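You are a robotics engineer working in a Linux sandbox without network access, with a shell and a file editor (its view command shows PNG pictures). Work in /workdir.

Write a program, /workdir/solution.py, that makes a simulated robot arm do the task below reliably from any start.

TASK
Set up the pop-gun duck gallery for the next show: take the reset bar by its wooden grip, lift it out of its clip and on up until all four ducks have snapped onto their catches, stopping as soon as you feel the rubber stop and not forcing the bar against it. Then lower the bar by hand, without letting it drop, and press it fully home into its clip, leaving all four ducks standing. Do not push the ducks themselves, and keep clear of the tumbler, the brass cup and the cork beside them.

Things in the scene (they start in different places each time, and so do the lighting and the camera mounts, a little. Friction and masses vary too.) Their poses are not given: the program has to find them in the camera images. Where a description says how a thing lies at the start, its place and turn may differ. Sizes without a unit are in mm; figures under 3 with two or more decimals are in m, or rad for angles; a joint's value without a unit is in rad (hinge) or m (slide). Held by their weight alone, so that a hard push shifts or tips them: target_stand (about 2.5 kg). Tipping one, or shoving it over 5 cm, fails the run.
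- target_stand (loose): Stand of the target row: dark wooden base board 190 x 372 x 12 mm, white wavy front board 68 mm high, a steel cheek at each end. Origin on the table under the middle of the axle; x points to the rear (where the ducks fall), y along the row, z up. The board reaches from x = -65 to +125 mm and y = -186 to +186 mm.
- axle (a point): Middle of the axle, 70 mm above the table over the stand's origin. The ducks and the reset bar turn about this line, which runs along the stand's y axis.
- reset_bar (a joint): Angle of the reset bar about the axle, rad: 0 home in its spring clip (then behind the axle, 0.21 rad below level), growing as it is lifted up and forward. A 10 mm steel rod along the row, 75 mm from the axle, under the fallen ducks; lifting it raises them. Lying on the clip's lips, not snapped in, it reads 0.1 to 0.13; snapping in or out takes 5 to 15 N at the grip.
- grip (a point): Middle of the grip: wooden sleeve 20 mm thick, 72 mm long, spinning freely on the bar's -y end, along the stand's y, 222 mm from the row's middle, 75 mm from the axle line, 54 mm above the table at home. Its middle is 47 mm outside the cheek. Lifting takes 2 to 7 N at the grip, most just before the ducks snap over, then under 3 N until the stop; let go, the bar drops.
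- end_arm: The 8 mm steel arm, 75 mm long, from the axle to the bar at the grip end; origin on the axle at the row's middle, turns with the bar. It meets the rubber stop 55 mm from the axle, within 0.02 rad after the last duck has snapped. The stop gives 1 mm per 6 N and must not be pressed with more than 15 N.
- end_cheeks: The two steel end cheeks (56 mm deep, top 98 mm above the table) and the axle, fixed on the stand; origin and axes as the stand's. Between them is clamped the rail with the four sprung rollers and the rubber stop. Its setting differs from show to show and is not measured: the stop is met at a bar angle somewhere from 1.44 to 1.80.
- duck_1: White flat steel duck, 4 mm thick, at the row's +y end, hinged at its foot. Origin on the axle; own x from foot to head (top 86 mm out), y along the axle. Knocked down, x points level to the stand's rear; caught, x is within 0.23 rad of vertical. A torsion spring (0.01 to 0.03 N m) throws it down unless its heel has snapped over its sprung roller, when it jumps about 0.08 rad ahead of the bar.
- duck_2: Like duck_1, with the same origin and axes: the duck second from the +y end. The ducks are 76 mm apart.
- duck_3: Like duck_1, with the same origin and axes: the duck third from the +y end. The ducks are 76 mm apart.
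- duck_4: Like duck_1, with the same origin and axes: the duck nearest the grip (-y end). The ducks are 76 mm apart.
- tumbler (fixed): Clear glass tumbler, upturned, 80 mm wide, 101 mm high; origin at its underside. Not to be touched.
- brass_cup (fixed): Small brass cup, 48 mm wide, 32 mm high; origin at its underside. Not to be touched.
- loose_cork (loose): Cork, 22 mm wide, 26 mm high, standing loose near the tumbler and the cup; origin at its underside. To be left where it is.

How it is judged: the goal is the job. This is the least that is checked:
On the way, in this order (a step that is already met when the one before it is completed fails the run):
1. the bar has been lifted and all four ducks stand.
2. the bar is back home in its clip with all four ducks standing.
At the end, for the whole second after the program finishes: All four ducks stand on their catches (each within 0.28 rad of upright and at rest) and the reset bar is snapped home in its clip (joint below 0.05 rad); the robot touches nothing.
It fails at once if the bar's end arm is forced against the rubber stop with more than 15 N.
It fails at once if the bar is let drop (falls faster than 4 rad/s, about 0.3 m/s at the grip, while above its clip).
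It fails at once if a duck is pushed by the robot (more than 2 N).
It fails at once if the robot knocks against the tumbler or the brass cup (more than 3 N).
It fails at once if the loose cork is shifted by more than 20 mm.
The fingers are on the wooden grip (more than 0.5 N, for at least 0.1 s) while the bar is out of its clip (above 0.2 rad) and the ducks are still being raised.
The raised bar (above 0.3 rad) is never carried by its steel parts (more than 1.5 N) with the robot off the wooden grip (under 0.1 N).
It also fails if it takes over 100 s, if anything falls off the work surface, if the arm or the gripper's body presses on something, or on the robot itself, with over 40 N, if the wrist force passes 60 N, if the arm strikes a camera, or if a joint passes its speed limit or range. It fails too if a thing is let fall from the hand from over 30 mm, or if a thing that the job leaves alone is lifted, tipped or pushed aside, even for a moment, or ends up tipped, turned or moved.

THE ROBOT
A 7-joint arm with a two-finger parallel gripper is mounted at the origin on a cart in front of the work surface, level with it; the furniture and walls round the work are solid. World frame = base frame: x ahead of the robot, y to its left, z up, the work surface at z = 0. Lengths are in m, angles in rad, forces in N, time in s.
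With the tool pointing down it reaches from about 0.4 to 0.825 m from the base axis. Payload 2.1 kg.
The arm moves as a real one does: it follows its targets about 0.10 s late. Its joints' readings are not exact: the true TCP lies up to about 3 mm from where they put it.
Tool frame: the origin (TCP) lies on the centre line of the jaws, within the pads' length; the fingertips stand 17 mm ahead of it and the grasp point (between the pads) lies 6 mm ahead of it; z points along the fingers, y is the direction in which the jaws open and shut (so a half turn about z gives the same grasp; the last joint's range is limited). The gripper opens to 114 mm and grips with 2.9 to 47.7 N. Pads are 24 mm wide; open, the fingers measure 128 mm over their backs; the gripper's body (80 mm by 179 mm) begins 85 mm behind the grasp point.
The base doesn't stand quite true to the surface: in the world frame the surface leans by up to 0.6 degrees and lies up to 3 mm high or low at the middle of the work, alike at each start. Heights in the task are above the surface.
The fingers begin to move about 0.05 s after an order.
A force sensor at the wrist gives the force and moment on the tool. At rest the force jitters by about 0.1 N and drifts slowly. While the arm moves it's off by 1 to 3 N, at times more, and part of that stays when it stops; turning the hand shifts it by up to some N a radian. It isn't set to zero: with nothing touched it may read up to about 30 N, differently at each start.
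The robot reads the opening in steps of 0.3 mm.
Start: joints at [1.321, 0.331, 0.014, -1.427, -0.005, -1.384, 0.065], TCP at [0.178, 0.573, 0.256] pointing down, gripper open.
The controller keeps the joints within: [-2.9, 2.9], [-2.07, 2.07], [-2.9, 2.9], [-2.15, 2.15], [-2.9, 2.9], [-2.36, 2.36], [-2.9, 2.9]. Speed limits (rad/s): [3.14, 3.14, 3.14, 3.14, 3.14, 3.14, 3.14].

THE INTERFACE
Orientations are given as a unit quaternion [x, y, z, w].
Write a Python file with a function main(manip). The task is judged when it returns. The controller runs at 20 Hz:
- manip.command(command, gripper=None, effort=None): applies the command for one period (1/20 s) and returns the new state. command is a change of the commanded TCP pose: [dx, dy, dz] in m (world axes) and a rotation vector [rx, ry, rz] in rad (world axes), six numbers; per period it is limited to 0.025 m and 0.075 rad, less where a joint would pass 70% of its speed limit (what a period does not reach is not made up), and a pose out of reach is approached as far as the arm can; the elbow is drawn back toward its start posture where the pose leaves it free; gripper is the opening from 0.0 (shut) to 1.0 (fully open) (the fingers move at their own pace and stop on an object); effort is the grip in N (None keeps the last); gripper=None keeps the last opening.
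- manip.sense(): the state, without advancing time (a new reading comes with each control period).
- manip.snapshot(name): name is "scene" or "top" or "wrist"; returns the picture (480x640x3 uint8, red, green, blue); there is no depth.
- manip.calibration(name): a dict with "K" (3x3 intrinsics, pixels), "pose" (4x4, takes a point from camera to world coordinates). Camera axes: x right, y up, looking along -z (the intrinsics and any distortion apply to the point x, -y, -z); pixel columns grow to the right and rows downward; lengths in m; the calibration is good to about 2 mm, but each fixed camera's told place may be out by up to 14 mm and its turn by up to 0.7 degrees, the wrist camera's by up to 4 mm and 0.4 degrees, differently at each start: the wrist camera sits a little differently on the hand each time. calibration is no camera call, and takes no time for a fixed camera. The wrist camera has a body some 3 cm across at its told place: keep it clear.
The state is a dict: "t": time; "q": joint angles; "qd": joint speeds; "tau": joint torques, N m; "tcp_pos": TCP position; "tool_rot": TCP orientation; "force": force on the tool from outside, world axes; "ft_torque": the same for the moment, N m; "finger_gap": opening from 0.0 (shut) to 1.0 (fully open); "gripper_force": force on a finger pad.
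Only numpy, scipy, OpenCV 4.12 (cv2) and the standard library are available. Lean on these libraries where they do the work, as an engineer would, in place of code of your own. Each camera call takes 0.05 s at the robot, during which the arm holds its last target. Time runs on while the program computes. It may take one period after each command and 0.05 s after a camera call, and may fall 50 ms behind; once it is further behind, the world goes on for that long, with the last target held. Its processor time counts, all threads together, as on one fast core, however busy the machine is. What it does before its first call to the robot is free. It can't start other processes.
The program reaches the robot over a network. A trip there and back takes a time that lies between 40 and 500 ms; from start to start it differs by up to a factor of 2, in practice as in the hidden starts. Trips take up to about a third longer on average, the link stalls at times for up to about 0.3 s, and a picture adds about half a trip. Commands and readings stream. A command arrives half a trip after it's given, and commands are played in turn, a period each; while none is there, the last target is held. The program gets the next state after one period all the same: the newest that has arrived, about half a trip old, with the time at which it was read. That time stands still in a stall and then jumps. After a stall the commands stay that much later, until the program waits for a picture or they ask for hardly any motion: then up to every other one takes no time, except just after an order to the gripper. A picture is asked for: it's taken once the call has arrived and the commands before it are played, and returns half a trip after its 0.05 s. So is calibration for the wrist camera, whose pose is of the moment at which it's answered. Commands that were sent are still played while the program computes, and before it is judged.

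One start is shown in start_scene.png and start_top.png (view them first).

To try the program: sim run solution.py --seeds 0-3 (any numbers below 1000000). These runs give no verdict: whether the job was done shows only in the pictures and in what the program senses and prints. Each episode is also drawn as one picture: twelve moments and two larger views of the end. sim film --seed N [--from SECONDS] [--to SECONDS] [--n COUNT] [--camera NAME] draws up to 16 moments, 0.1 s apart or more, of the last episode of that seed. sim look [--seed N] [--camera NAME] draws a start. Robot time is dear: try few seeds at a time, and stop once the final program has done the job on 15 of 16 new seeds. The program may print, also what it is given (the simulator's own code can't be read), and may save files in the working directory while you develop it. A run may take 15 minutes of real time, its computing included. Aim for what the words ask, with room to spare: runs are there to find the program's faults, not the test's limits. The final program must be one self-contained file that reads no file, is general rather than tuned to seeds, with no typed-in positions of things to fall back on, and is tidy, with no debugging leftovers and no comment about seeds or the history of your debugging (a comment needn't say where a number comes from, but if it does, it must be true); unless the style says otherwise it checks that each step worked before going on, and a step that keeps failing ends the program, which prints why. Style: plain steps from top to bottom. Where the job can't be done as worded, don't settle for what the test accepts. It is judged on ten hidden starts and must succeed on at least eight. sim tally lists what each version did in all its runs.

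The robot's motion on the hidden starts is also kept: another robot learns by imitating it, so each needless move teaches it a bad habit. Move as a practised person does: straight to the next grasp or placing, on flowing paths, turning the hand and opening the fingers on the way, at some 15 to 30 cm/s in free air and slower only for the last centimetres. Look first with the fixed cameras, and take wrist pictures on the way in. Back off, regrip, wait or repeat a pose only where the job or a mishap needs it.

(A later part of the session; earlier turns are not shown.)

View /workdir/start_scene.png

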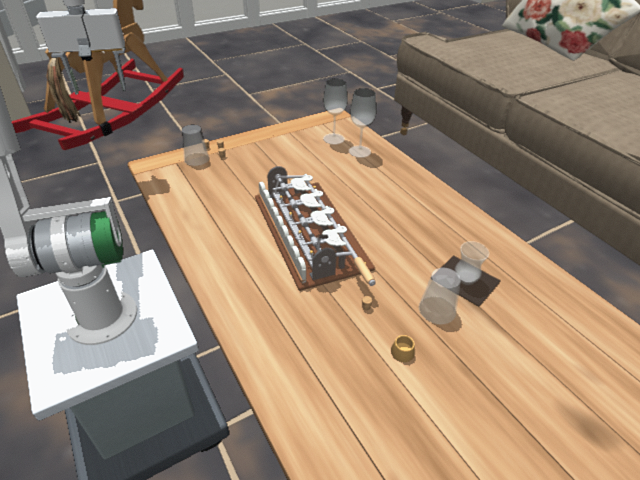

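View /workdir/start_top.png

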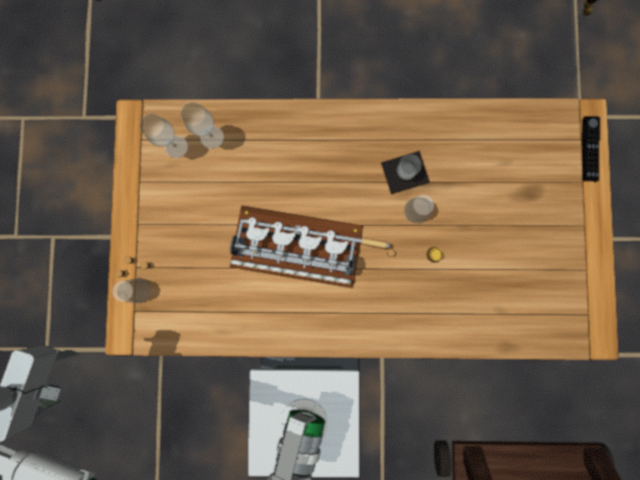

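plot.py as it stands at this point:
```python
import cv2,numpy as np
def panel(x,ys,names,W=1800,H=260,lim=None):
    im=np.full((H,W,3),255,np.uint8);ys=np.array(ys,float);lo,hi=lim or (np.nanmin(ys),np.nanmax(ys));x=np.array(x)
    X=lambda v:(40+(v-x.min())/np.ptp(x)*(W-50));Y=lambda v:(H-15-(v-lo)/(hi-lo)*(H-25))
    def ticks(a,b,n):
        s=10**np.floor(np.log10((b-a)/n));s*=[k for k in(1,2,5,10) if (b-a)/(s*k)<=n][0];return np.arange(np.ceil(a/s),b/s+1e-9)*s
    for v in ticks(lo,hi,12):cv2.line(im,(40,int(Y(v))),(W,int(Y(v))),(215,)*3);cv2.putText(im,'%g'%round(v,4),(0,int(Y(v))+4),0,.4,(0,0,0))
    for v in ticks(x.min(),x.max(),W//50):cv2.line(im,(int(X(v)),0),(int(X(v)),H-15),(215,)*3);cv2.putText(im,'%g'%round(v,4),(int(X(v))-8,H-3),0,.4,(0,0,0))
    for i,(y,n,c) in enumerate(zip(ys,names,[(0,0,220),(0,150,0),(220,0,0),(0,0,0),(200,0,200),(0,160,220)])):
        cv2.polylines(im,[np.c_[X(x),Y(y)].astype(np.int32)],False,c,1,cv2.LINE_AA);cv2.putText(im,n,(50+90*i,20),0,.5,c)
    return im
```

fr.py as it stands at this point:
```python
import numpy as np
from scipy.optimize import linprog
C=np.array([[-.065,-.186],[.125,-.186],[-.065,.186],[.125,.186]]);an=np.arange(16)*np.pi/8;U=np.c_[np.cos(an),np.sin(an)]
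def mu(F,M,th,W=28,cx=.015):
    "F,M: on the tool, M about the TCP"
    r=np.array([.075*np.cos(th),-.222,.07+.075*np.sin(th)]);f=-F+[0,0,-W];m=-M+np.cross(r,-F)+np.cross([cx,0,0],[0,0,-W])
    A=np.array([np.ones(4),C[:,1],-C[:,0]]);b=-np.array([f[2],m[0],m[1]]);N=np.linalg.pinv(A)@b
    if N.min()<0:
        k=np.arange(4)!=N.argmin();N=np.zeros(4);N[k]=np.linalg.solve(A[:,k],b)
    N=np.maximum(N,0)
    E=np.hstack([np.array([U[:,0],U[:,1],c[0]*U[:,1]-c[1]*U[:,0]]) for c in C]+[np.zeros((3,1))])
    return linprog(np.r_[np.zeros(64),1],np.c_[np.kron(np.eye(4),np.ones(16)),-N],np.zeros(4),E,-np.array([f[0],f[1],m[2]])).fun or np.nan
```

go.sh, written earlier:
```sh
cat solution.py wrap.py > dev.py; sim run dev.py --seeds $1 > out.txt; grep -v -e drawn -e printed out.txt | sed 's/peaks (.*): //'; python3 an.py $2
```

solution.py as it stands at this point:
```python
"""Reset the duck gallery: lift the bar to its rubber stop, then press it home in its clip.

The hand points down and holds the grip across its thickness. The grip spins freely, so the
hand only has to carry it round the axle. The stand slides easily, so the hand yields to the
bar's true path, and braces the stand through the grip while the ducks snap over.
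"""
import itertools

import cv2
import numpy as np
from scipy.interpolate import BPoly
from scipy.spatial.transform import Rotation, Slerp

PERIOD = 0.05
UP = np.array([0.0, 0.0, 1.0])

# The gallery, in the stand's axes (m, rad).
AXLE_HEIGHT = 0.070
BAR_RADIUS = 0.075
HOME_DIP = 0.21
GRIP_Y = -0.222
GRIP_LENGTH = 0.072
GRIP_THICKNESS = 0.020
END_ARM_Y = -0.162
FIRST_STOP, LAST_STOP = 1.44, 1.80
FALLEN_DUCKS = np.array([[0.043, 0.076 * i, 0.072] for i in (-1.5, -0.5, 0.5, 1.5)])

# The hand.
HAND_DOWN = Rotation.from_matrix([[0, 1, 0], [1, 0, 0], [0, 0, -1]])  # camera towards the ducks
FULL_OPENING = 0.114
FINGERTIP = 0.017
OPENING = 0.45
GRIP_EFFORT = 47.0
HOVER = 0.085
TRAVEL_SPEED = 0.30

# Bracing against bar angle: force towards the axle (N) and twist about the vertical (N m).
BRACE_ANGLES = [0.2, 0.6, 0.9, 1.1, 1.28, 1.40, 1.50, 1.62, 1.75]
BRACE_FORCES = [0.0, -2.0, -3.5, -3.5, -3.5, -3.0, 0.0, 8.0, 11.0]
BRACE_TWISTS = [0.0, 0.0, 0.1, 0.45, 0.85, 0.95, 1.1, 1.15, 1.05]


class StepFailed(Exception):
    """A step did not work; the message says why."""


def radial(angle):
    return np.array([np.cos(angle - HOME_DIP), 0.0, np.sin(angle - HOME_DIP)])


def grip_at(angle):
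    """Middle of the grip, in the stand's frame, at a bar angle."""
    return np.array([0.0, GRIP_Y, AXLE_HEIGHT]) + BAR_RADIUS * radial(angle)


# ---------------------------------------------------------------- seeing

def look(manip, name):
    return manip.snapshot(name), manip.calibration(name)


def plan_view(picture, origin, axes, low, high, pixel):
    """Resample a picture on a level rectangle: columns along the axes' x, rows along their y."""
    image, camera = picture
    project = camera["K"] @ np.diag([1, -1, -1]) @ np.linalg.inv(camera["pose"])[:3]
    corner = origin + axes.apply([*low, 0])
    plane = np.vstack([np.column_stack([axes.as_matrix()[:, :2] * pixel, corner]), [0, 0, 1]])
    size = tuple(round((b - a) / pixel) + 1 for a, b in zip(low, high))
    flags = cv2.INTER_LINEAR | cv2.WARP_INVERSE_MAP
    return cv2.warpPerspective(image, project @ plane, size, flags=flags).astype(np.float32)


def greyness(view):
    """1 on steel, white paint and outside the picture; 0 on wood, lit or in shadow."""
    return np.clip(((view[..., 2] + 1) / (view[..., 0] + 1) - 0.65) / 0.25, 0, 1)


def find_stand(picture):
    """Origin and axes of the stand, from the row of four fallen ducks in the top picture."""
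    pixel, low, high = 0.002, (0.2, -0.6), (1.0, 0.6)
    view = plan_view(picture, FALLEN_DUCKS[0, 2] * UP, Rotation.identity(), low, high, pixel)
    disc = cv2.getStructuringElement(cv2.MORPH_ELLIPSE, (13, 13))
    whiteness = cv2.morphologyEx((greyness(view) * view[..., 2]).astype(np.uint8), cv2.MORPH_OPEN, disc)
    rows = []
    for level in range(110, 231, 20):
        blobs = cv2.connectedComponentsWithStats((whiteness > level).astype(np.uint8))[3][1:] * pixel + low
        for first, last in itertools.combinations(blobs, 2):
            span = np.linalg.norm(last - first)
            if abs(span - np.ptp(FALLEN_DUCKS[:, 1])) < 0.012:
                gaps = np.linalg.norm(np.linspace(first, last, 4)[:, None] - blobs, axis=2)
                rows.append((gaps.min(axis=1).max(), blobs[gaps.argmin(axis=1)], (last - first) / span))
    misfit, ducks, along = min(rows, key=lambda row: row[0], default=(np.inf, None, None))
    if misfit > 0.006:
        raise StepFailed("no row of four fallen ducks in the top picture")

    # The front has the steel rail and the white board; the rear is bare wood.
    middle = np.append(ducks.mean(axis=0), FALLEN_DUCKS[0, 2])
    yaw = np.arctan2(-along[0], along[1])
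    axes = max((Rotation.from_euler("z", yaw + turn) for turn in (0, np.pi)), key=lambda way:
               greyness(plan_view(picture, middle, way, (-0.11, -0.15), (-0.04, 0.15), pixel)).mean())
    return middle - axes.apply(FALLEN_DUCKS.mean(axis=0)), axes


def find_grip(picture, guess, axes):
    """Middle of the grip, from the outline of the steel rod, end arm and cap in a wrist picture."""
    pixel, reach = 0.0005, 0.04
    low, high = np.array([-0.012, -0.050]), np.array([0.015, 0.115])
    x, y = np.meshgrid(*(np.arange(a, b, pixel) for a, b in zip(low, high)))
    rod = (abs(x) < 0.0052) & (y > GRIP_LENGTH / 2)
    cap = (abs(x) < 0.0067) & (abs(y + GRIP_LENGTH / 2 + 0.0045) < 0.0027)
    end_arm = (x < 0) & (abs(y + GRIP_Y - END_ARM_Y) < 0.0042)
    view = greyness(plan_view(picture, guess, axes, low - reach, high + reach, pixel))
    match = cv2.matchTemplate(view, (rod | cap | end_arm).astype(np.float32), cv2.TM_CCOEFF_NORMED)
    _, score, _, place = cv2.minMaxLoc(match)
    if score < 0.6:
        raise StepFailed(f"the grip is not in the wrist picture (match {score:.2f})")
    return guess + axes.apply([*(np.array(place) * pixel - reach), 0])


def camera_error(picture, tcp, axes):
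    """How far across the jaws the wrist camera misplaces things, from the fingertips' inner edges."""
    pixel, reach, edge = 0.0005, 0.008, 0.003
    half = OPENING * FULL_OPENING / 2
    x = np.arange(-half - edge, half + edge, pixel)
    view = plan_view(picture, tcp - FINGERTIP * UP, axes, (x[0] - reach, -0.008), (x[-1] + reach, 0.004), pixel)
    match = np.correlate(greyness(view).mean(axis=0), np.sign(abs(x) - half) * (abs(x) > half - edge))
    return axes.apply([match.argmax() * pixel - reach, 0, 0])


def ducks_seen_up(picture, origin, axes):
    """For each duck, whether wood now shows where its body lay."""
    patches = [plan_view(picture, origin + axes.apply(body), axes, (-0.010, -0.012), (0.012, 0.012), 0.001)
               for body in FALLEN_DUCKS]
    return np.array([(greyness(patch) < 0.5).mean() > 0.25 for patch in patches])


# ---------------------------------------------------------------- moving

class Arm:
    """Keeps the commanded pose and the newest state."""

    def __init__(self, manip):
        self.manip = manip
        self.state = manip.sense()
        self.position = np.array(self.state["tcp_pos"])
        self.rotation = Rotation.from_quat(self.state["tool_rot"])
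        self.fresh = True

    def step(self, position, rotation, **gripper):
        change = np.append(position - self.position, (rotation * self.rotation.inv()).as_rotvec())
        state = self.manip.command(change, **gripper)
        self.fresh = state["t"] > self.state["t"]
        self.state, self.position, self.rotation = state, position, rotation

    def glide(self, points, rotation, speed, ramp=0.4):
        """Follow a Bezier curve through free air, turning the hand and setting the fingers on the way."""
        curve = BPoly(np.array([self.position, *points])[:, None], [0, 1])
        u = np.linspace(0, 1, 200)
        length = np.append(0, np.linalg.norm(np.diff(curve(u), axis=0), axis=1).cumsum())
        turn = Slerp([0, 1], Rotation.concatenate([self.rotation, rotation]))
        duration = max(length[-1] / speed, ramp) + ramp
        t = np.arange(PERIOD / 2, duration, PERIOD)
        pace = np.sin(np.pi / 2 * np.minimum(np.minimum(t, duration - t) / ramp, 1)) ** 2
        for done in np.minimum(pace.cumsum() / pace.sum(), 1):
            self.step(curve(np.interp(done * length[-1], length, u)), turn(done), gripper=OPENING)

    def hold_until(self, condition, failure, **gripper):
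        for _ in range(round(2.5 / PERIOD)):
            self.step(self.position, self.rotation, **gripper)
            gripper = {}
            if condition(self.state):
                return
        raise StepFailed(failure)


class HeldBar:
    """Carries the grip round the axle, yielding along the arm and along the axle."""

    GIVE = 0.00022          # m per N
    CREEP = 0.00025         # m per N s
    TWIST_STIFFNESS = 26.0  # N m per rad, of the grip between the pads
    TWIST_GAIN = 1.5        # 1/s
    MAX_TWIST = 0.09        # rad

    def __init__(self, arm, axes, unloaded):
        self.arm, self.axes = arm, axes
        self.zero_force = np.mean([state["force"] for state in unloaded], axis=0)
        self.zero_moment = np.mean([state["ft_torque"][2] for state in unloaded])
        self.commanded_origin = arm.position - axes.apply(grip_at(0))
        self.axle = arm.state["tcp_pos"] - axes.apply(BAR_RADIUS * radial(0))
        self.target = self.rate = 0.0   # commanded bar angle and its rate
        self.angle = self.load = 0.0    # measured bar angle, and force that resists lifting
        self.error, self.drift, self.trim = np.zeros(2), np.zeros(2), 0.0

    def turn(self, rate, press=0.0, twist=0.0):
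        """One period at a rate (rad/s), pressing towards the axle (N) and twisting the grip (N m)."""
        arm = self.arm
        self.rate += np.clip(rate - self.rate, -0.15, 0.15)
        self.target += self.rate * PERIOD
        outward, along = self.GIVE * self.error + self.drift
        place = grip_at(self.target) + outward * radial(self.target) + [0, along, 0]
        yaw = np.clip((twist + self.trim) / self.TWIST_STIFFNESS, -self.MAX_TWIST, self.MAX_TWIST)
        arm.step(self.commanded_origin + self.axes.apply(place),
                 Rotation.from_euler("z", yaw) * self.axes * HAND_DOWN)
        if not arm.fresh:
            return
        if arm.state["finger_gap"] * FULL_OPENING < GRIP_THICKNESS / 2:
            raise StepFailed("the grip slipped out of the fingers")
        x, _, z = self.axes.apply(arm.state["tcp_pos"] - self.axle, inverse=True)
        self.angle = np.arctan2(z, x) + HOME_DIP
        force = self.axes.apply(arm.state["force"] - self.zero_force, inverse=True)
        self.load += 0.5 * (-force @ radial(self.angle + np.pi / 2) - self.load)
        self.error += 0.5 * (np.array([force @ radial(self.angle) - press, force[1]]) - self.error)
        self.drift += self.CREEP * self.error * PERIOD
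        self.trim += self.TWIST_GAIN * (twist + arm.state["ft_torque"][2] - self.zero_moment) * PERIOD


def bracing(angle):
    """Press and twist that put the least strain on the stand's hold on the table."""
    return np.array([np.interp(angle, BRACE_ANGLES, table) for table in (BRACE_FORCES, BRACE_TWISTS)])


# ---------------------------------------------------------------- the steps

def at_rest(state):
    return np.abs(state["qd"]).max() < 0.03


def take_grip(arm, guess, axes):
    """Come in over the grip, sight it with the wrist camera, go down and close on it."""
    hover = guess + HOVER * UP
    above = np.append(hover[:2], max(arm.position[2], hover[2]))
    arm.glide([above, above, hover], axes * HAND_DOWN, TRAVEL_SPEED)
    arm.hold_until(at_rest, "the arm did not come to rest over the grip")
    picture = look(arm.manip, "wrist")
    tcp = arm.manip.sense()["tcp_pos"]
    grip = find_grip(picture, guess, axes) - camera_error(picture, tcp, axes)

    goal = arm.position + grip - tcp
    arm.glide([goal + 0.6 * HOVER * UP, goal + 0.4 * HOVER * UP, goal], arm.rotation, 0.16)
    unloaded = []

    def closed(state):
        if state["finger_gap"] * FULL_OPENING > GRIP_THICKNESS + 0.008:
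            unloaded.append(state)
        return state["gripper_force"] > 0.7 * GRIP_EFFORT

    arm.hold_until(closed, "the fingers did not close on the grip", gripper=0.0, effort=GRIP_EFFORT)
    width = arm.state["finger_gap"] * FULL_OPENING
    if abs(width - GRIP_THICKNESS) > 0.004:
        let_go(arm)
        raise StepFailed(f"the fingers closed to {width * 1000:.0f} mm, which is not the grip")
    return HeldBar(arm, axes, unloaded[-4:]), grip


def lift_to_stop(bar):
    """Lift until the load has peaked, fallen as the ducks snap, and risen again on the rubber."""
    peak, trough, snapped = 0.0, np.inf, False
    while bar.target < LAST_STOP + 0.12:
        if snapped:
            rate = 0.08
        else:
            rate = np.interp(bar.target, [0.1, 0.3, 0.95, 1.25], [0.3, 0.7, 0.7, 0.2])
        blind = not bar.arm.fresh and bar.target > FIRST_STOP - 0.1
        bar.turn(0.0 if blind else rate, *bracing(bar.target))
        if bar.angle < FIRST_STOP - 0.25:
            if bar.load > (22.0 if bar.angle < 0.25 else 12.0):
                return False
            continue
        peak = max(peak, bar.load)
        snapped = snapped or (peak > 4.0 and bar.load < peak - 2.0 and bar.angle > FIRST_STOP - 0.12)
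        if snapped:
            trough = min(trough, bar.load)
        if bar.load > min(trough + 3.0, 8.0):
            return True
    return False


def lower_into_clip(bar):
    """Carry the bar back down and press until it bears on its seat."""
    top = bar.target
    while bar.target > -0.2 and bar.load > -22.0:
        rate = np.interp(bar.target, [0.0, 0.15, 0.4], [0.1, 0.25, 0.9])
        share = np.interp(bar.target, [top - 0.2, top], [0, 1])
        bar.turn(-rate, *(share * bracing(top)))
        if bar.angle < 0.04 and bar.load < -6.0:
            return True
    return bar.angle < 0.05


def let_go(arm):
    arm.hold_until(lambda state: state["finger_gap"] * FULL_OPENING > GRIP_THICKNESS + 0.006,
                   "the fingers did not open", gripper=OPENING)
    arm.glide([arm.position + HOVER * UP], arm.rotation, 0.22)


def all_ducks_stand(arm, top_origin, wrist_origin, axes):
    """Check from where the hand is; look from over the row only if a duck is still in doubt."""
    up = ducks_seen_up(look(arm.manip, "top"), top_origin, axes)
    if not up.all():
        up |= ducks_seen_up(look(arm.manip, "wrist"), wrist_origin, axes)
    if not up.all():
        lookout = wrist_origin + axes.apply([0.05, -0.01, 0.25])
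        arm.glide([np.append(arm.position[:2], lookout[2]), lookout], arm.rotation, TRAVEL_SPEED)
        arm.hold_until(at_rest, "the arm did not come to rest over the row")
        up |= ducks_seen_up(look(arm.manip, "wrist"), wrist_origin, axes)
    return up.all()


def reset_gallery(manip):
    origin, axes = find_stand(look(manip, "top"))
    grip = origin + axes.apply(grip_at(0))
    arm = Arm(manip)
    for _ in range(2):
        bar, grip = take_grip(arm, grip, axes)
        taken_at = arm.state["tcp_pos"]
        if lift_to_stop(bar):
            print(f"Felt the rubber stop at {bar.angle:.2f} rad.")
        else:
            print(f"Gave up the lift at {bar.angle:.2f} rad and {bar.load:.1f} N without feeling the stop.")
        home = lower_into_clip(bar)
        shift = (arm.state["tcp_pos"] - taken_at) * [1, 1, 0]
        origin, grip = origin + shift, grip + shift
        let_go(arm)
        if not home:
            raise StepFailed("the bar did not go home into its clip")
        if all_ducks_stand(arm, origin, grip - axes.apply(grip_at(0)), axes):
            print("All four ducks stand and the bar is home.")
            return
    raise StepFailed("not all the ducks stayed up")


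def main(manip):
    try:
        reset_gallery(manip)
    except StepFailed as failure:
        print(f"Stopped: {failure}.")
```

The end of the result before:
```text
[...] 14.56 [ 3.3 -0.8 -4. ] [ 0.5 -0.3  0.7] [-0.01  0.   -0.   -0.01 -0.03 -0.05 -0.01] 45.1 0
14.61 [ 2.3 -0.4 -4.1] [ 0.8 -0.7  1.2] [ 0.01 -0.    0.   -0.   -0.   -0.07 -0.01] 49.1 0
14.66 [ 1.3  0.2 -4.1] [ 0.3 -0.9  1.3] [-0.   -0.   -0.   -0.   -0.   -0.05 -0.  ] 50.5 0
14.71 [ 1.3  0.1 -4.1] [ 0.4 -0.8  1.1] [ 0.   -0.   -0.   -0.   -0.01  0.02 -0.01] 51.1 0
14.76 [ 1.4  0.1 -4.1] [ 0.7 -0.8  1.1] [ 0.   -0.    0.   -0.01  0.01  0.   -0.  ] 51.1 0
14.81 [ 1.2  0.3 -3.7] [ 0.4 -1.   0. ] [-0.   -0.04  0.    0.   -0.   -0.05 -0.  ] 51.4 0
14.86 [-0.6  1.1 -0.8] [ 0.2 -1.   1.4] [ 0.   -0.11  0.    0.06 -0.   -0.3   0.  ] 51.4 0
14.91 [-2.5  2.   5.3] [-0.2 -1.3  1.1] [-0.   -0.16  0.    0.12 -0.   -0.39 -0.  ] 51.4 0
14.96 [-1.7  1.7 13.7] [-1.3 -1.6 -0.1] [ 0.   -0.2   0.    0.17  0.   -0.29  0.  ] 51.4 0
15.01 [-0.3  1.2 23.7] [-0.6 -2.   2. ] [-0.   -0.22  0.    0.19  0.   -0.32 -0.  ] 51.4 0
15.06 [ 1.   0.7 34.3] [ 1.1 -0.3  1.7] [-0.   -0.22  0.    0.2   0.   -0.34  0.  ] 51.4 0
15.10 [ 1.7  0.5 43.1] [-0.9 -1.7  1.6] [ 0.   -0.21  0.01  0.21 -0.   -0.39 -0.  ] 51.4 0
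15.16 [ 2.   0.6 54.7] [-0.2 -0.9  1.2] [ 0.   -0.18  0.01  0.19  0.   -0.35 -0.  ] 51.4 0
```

```bash
cd /workdir; python3 - <<'E'
s=open('solution.py').read()
def R(a,b):
    global s
    assert a in s,a
    s=s.replace(a,b)
R('''def at_rest(state):
    return np.abs(state["qd"]).max() < 0.03


''','')
R('''        self.fresh = True
''','''        self.fresh, self.speed = True, 0.0
''')
R('''        self.state, self.position, self.rotation = state''','''        if self.fresh:
            self.speed = np.linalg.norm(state["tcp_pos"] - self.state["tcp_pos"]) / (state["t"] - self.state["t"])
        self.state, self.position, self.rotation = state''')
R('''        raise StepFailed(failure)
''','''        raise StepFailed(failure)

    def wrist_picture(self):
        self.hold_until(lambda state: self.speed < 0.03, "the arm did not come to rest for a picture")
        return look(self.manip, "wrist")
''')
R('''    arm.hold_until(at_rest, "the arm did not come to rest over the grip")
    picture = look(arm.manip, "wrist")''','''    picture = arm.wrist_picture()''')
R('''        arm.hold_until(at_rest, "the arm did not come to rest over the row")
''','')
R('look(arm.manip, "wrist")','arm.wrist_picture()')
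R('FINGERTIP = 0.017\n','FINGERTIP = 0.017\nGRASP_DEPTH = 0.004  # of the grip, ahead of the TCP\n')
R('goal = arm.position + grip - tcp','goal = arm.position + grip + GRASP_DEPTH * UP - tcp')
R('''self.zero_moment) * PERIOD
''','''self.zero_moment) * PERIOD

    def relax(self):
        """Bring the target back to where the hand is, so that it does not spring when it lets go."""
        moved = self.arm.state["tcp_pos"] - self.taken_at
        self.arm.step(self.commanded_origin + self.axes.apply(grip_at(0)) + moved, self.axes * HAND_DOWN)
''')
R('''        self.axle = arm.state["tcp_pos"] -''','''        self.taken_at = arm.state["tcp_pos"]
        self.axle = self.taken_at -''')
R('''        taken_at = arm.state["tcp_pos"]
        if''','        if')
R('''- taken_at) * [1, 1, 0]''','''- bar.taken_at) * [1, 1, 0]''')
R('''        let_go(arm)
        if not home''','''        bar.relax()
        let_go(arm)
        if not home''')
R('[0.1, 0.3, 0.95, 1.25], [0.3, 0.7, 0.7, 0.2]','[0.05, 0.3, 0.95, 1.25], [0.17, 0.8, 0.8, 0.2]')
open('solution.py','w').write(s)
E
bash go.sh 0,2,3,4,5,6 2
```

View /workdir/v.png

```text
seed 0: ran (17.23 s)
  {'wrist_N': 13.48, 'joint_speed': 0.26}
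      find_stand (array([0.56 , 0.073, 0.   ]), np.float64(0.05))
      find_grip [-3.5 -0.5  0. ]
      camera_error 2.0
    Felt the rubber stop at 1.68 rad.
      ducks_seen_up [ True  True  True  True]
    All four ducks stand and the bar is home.
      done at 15.3583 id 418001
seed 2: ran (36.98 s)
  {'wrist_N': 13.51, 'joint_speed': 0.41}
      find_stand (array([0.429, 0.202, 0.   ]), np.float64(0.11))
      find_grip [-8. -6.  0.]
      camera_error 1.5
    Gave up the lift at 1.86 rad and 6.0 N without feeling the stop.
      ducks_seen_up [False False False False]
      ducks_seen_up [False False False False]
      ducks_seen_up [False False False  True]
      find_grip [-1.5 -1.5  0. ]
      camera_error 2.0
    Gave up the lift at 1.87 rad and 6.0 N without feeling the stop.
      ducks_seen_up [False False False False]
      ducks_seen_up [False False False False]
      ducks_seen_up [False False  True  True]
    Stopped: not all the ducks stayed up.
      done at 35.0583 id 31377
seed 3: ran (16.57 s)
  {'wrist_N': 13.37, 'joint_speed': 0.24}
      find_stand (array([0.61 , 0.056, 0.   ]), np.float64(-0.2))
      find_grip [-1.  11.5  0. ]
      camera_error 1.0
    Felt the rubber stop at 1.45 rad.
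      ducks_seen_up [ True  True  True  True]
    All four ducks stand and the bar is home.
      done at 14.5083 id 375654
seed 4: ran (17.37 s)
  {'wrist_N': 16.42, 'joint_speed': 0.26}
      find_stand (array([0.538, 0.131, 0.   ]), np.float64(0.11))
      find_grip [14.  1.  0.]
      camera_error 1.0
    Felt the rubber stop at 1.59 rad.
      ducks_seen_up [ True  True  True  True]
    All four ducks stand and the bar is home.
      done at 15.4167 id 943207
seed 5: ran (15.82 s)
  {'wrist_N': 13.88, 'joint_speed': 0.24}
      find_stand (array([0.595, 0.159, 0.   ]), np.float64(0.06))
      find_grip [1.5 6.  0. ]
      camera_error 2.0
    Felt the rubber stop at 1.46 rad.
      ducks_seen_up [ True  True  True  True]
    All four ducks stand and the bar is home.
      done at 13.9167 id 174864
seed 6: ran (19.04 s)
  {'wrist_N': 19.18, 'joint_speed': 0.22}
      find_stand (array([0.6  , 0.136, 0.   ]), np.float64(-0.38))
      find_grip [4. 4. 0.]
      camera_error 2.0
    Felt the rubber stop at 1.70 rad.
      ducks_seen_up [ True  True  True  True]
    All four ducks stand and the bar is home.
      done at 16.7083 id 406353
6 run
0 top 1.68 snap peak 5.2 stop load 4.7 home load -6.2 end-start [-3.2  0.8 -0.2] maxgap 19.2
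2 top 1.90 snap peak 6.6 stop load 6.7 home load -7.3 end-start [-9.9 -0.5 -0.2] maxgap 19.5
3 top 1.47 snap peak 6.1 stop load 5.1 home load -7.1 end-start [-0.9  0.2 -0.3] maxgap 19.2
4 top 1.61 snap peak 5.7 stop load 5.8 home load -7.2 end-start [-1.   0.1 -0.3] maxgap 19.2
5 top 1.48 snap peak 6.5 stop load 5.4 home load -7.4 end-start [-1.1  0.  -0.2] maxgap 19.2
6 top 1.70 snap peak 4.6 stop load 4.5 home load -7.5 end-start [-1.6 -0.1 -0.3] maxgap 19.2
```

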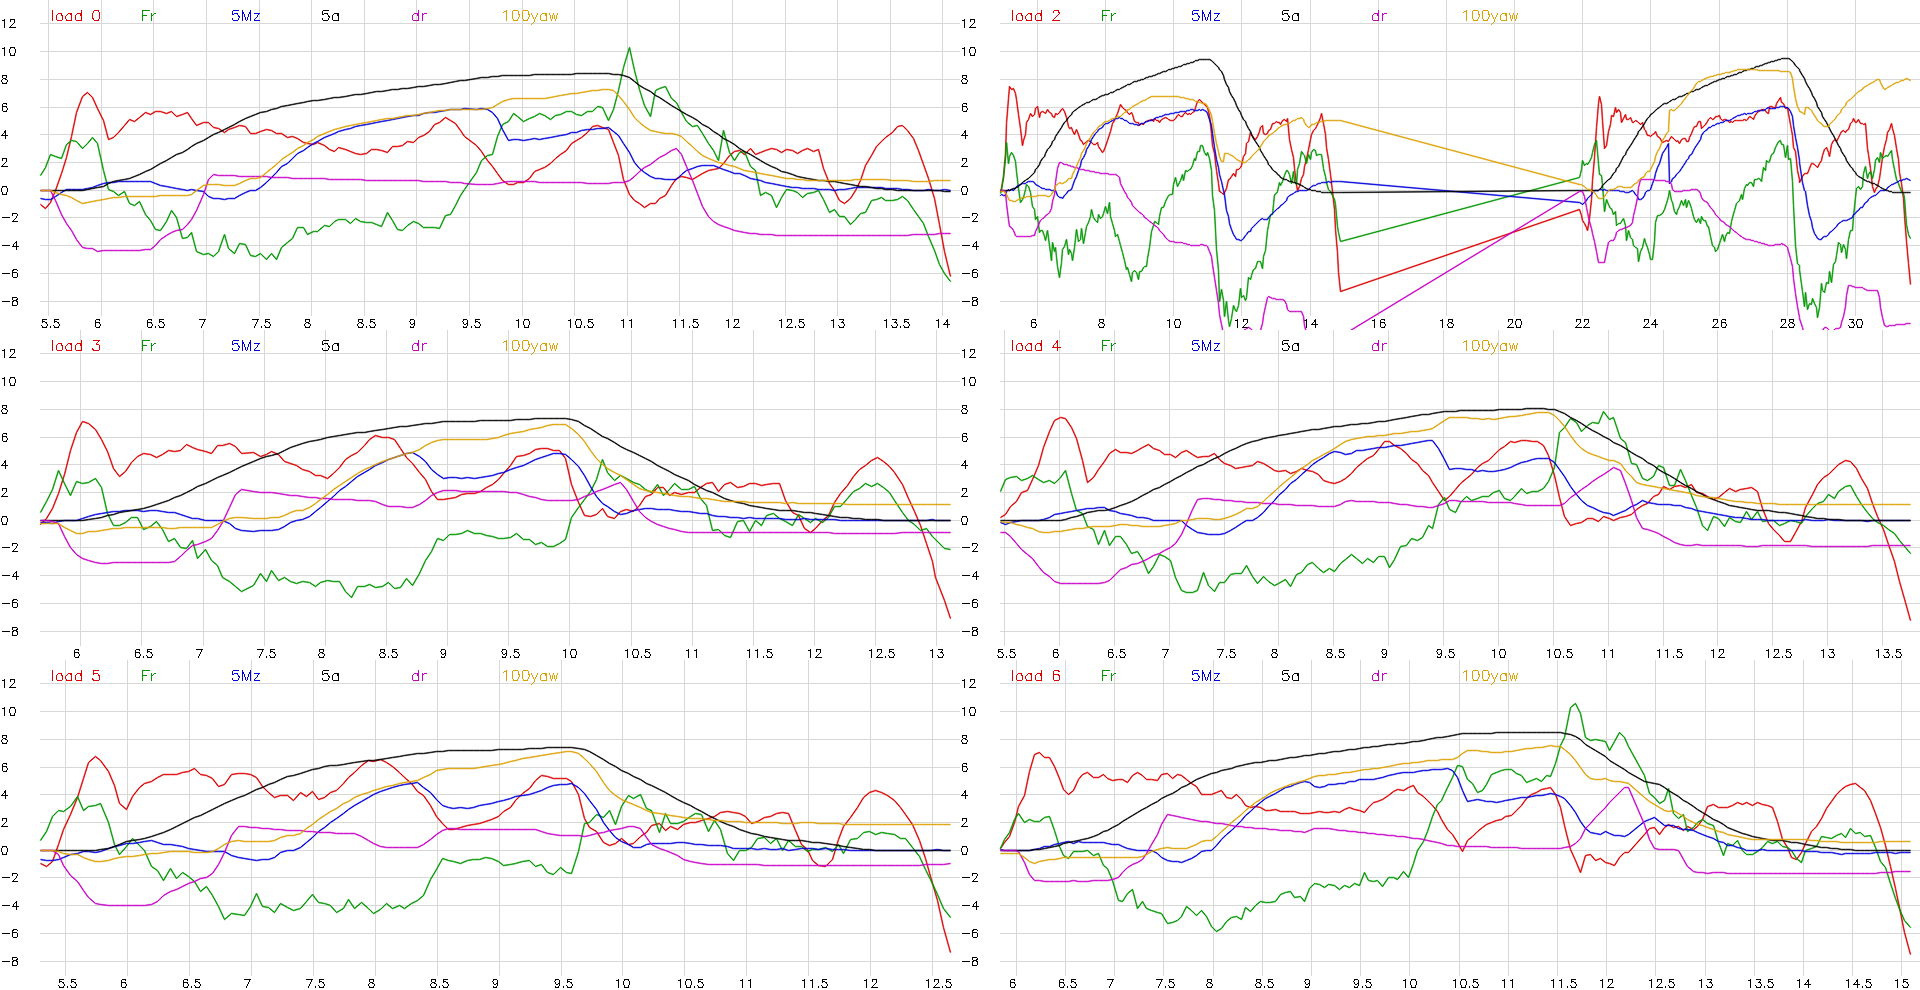

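```bash
cd /workdir; cat > t8.py <<'E'
from solution import *;from plot import *;from fr import mu
import pickle,sys
P=[]
for k in sys.argv[1:]:
    d=pickle.load(open(f'data/r_{k}.pkl','rb'))
    for lo,hi in((0,20),(20,40)):
        L=[s for s in d['log'] if lo<s['t']<hi and s['rate']>=0 and s['angle']>.7]
        if not L:continue
        A=lambda k:np.array([s[k] for s in L]);m=[mu(s['F'],np.array([0,0,-s['Mz']]),s['angle']-.21)*20 for s in L]
        P.append(np.hstack([panel(A('angle'),[A('load'),A('Fr'),A('F')[:,0],A('F')[:,2],A('F')[:,1],A('press')],['load'+k[:3],'Fr','H','D','Fy','press'],W=950,lim=(-9,9)),panel(A('angle'),[m,A('Mz')*5,A('yaw')*100],['20mu','5Mz','yaw'],W=950,lim=(0,9))]))
cv2.imwrite('v.png',np.vstack(P))
E
python3 t8.py 31377 174864 418001 406353; grep drawn out.txt
```

View /workdir/v.png

```bash
cd /workdir; f=$(sim film --seed 2 --from 5 --to 11 --n 12 --camera wrist | grep -o '/workdir.*png'); cp $f v3.png
```

View /workdir/v3.png

```text
seed 0 drawn, picture: /workdir/pics/film_16_0.png
seed 2 drawn, picture: /workdir/pics/film_16_2.png
seed 3 drawn, picture: /workdir/pics/film_16_3.png
seed 4 drawn, picture: /workdir/pics/film_16_4.png
seed 5 drawn, picture: /workdir/pics/film_16_5.png
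seed 6 drawn, picture: /workdir/pics/film_16_6.png
```

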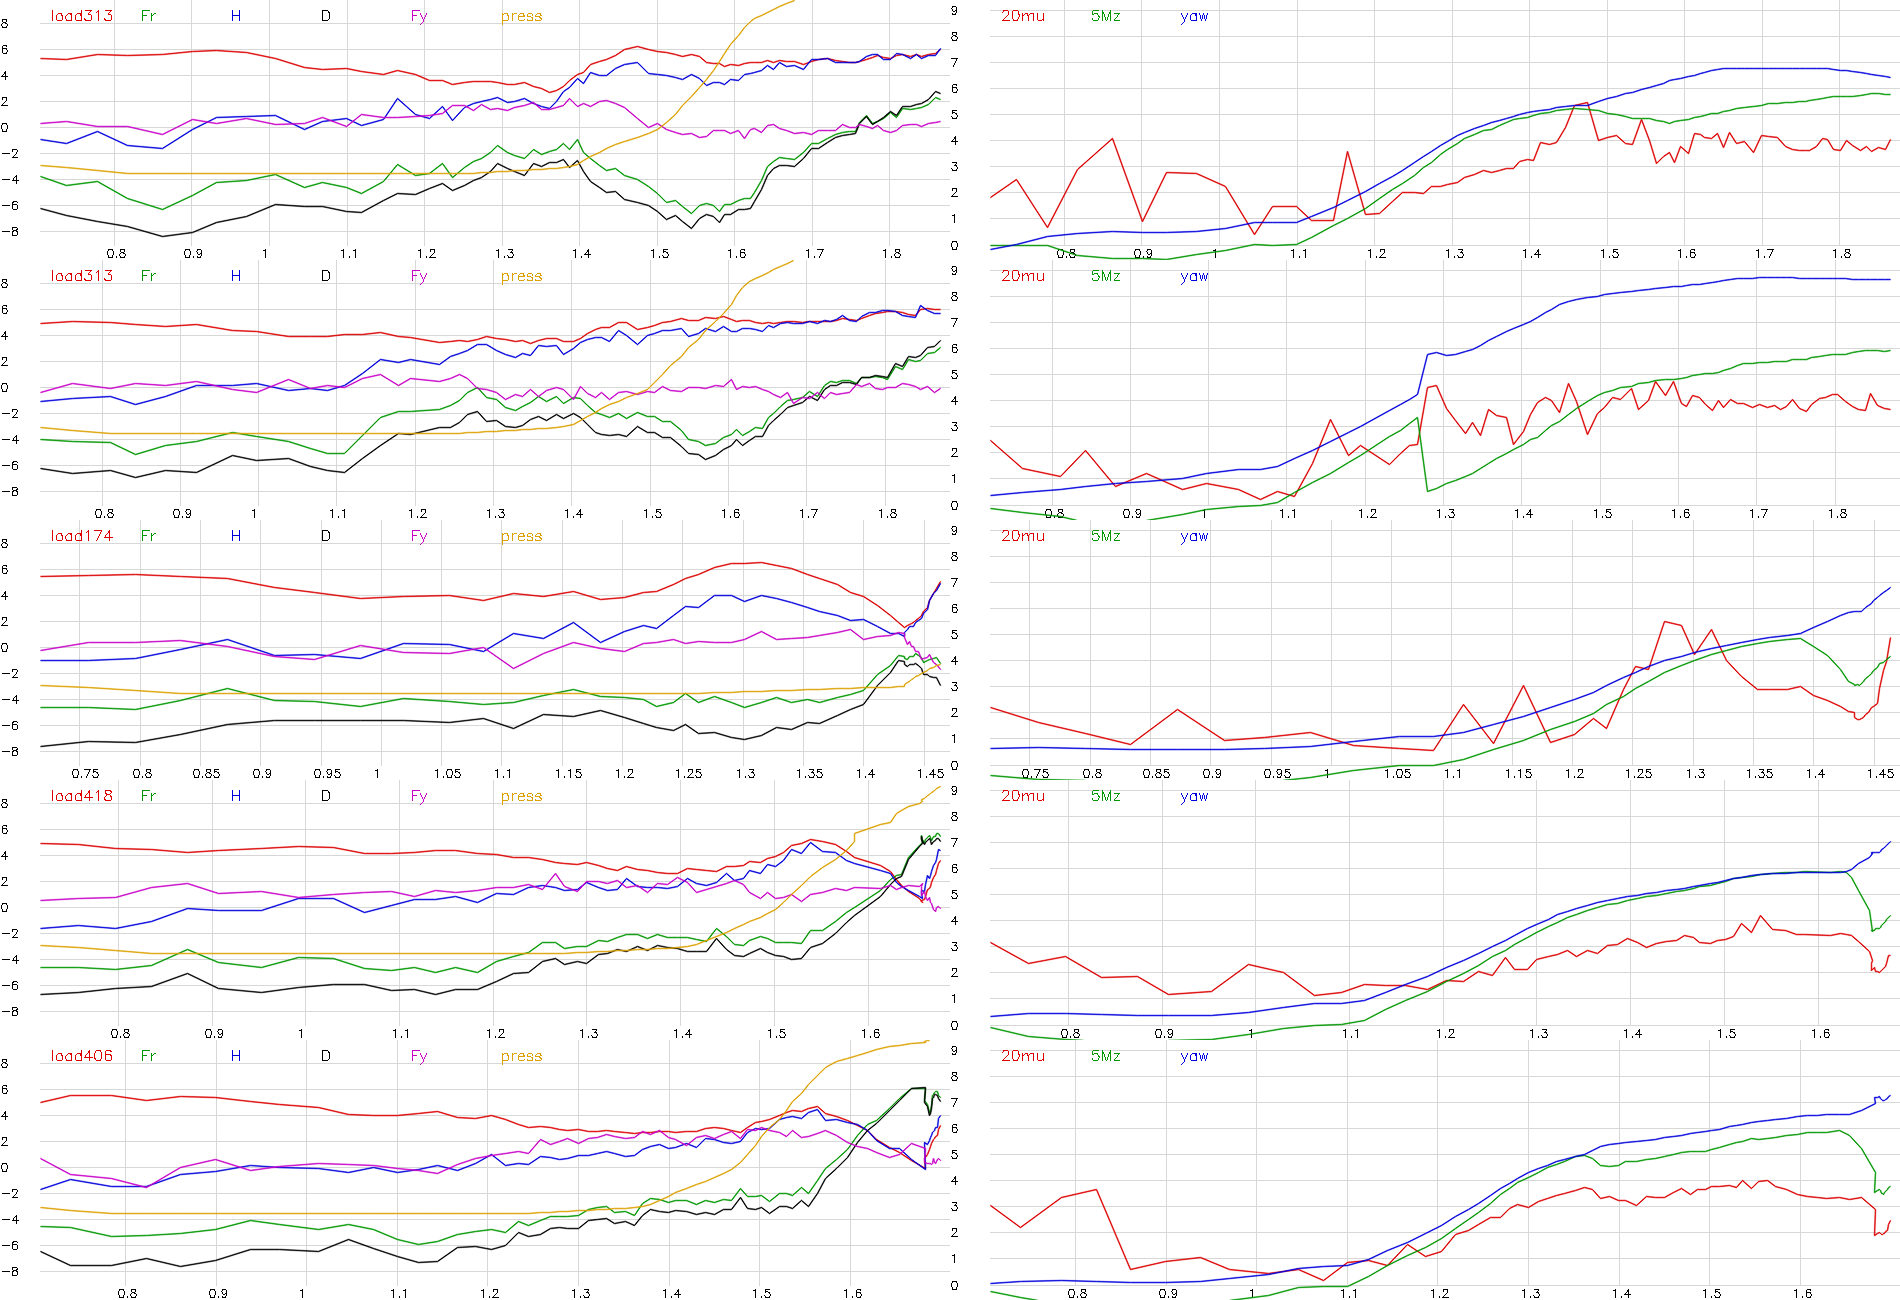

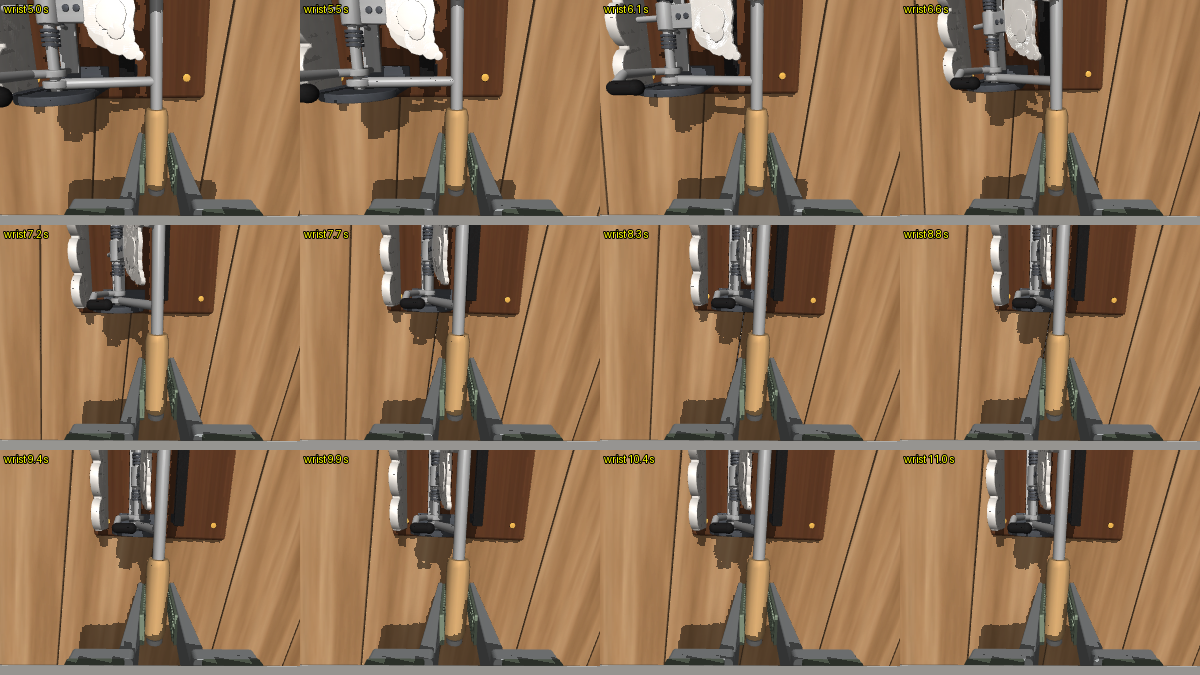

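```bash
cd /workdir; mkdir -p keep; cp data/r_* keep/; cat > t9.py <<'E'
from solution import *
import pickle,glob
I=[]
for f in sorted(glob.glob('keep/r_*')):
    d=pickle.load(open(f,'rb'))
    for (pic,g0,S),g in d['info']['find_grip']:
        o=g-S.apply(grip_at(0));v=plan_view(pic,o+.125*UP,S,(-.06,-.195),(.06,-.115),.00025)
        L=[s for s in d['log'] if s['rate']==.08];a=min(L,key=lambda s:s['load'])['angle'] if L else 0
        v=(255*(v/255)**.6).astype(np.uint8);cv2.putText(v,'%s %.3f'%(f[7:10],a),(5,20),0,.6,(255,0,0),2);v[-8:,::40]=(255,0,0);I.append(v)
I+=[I[0]*0]*(-len(I)%4)
cv2.imwrite('v.png',np.vstack([np.hstack(I[i:i+4]) for i in range(0,len(I),4)])[...,::-1])
E
python3 t9.py
```

View /workdir/v.png

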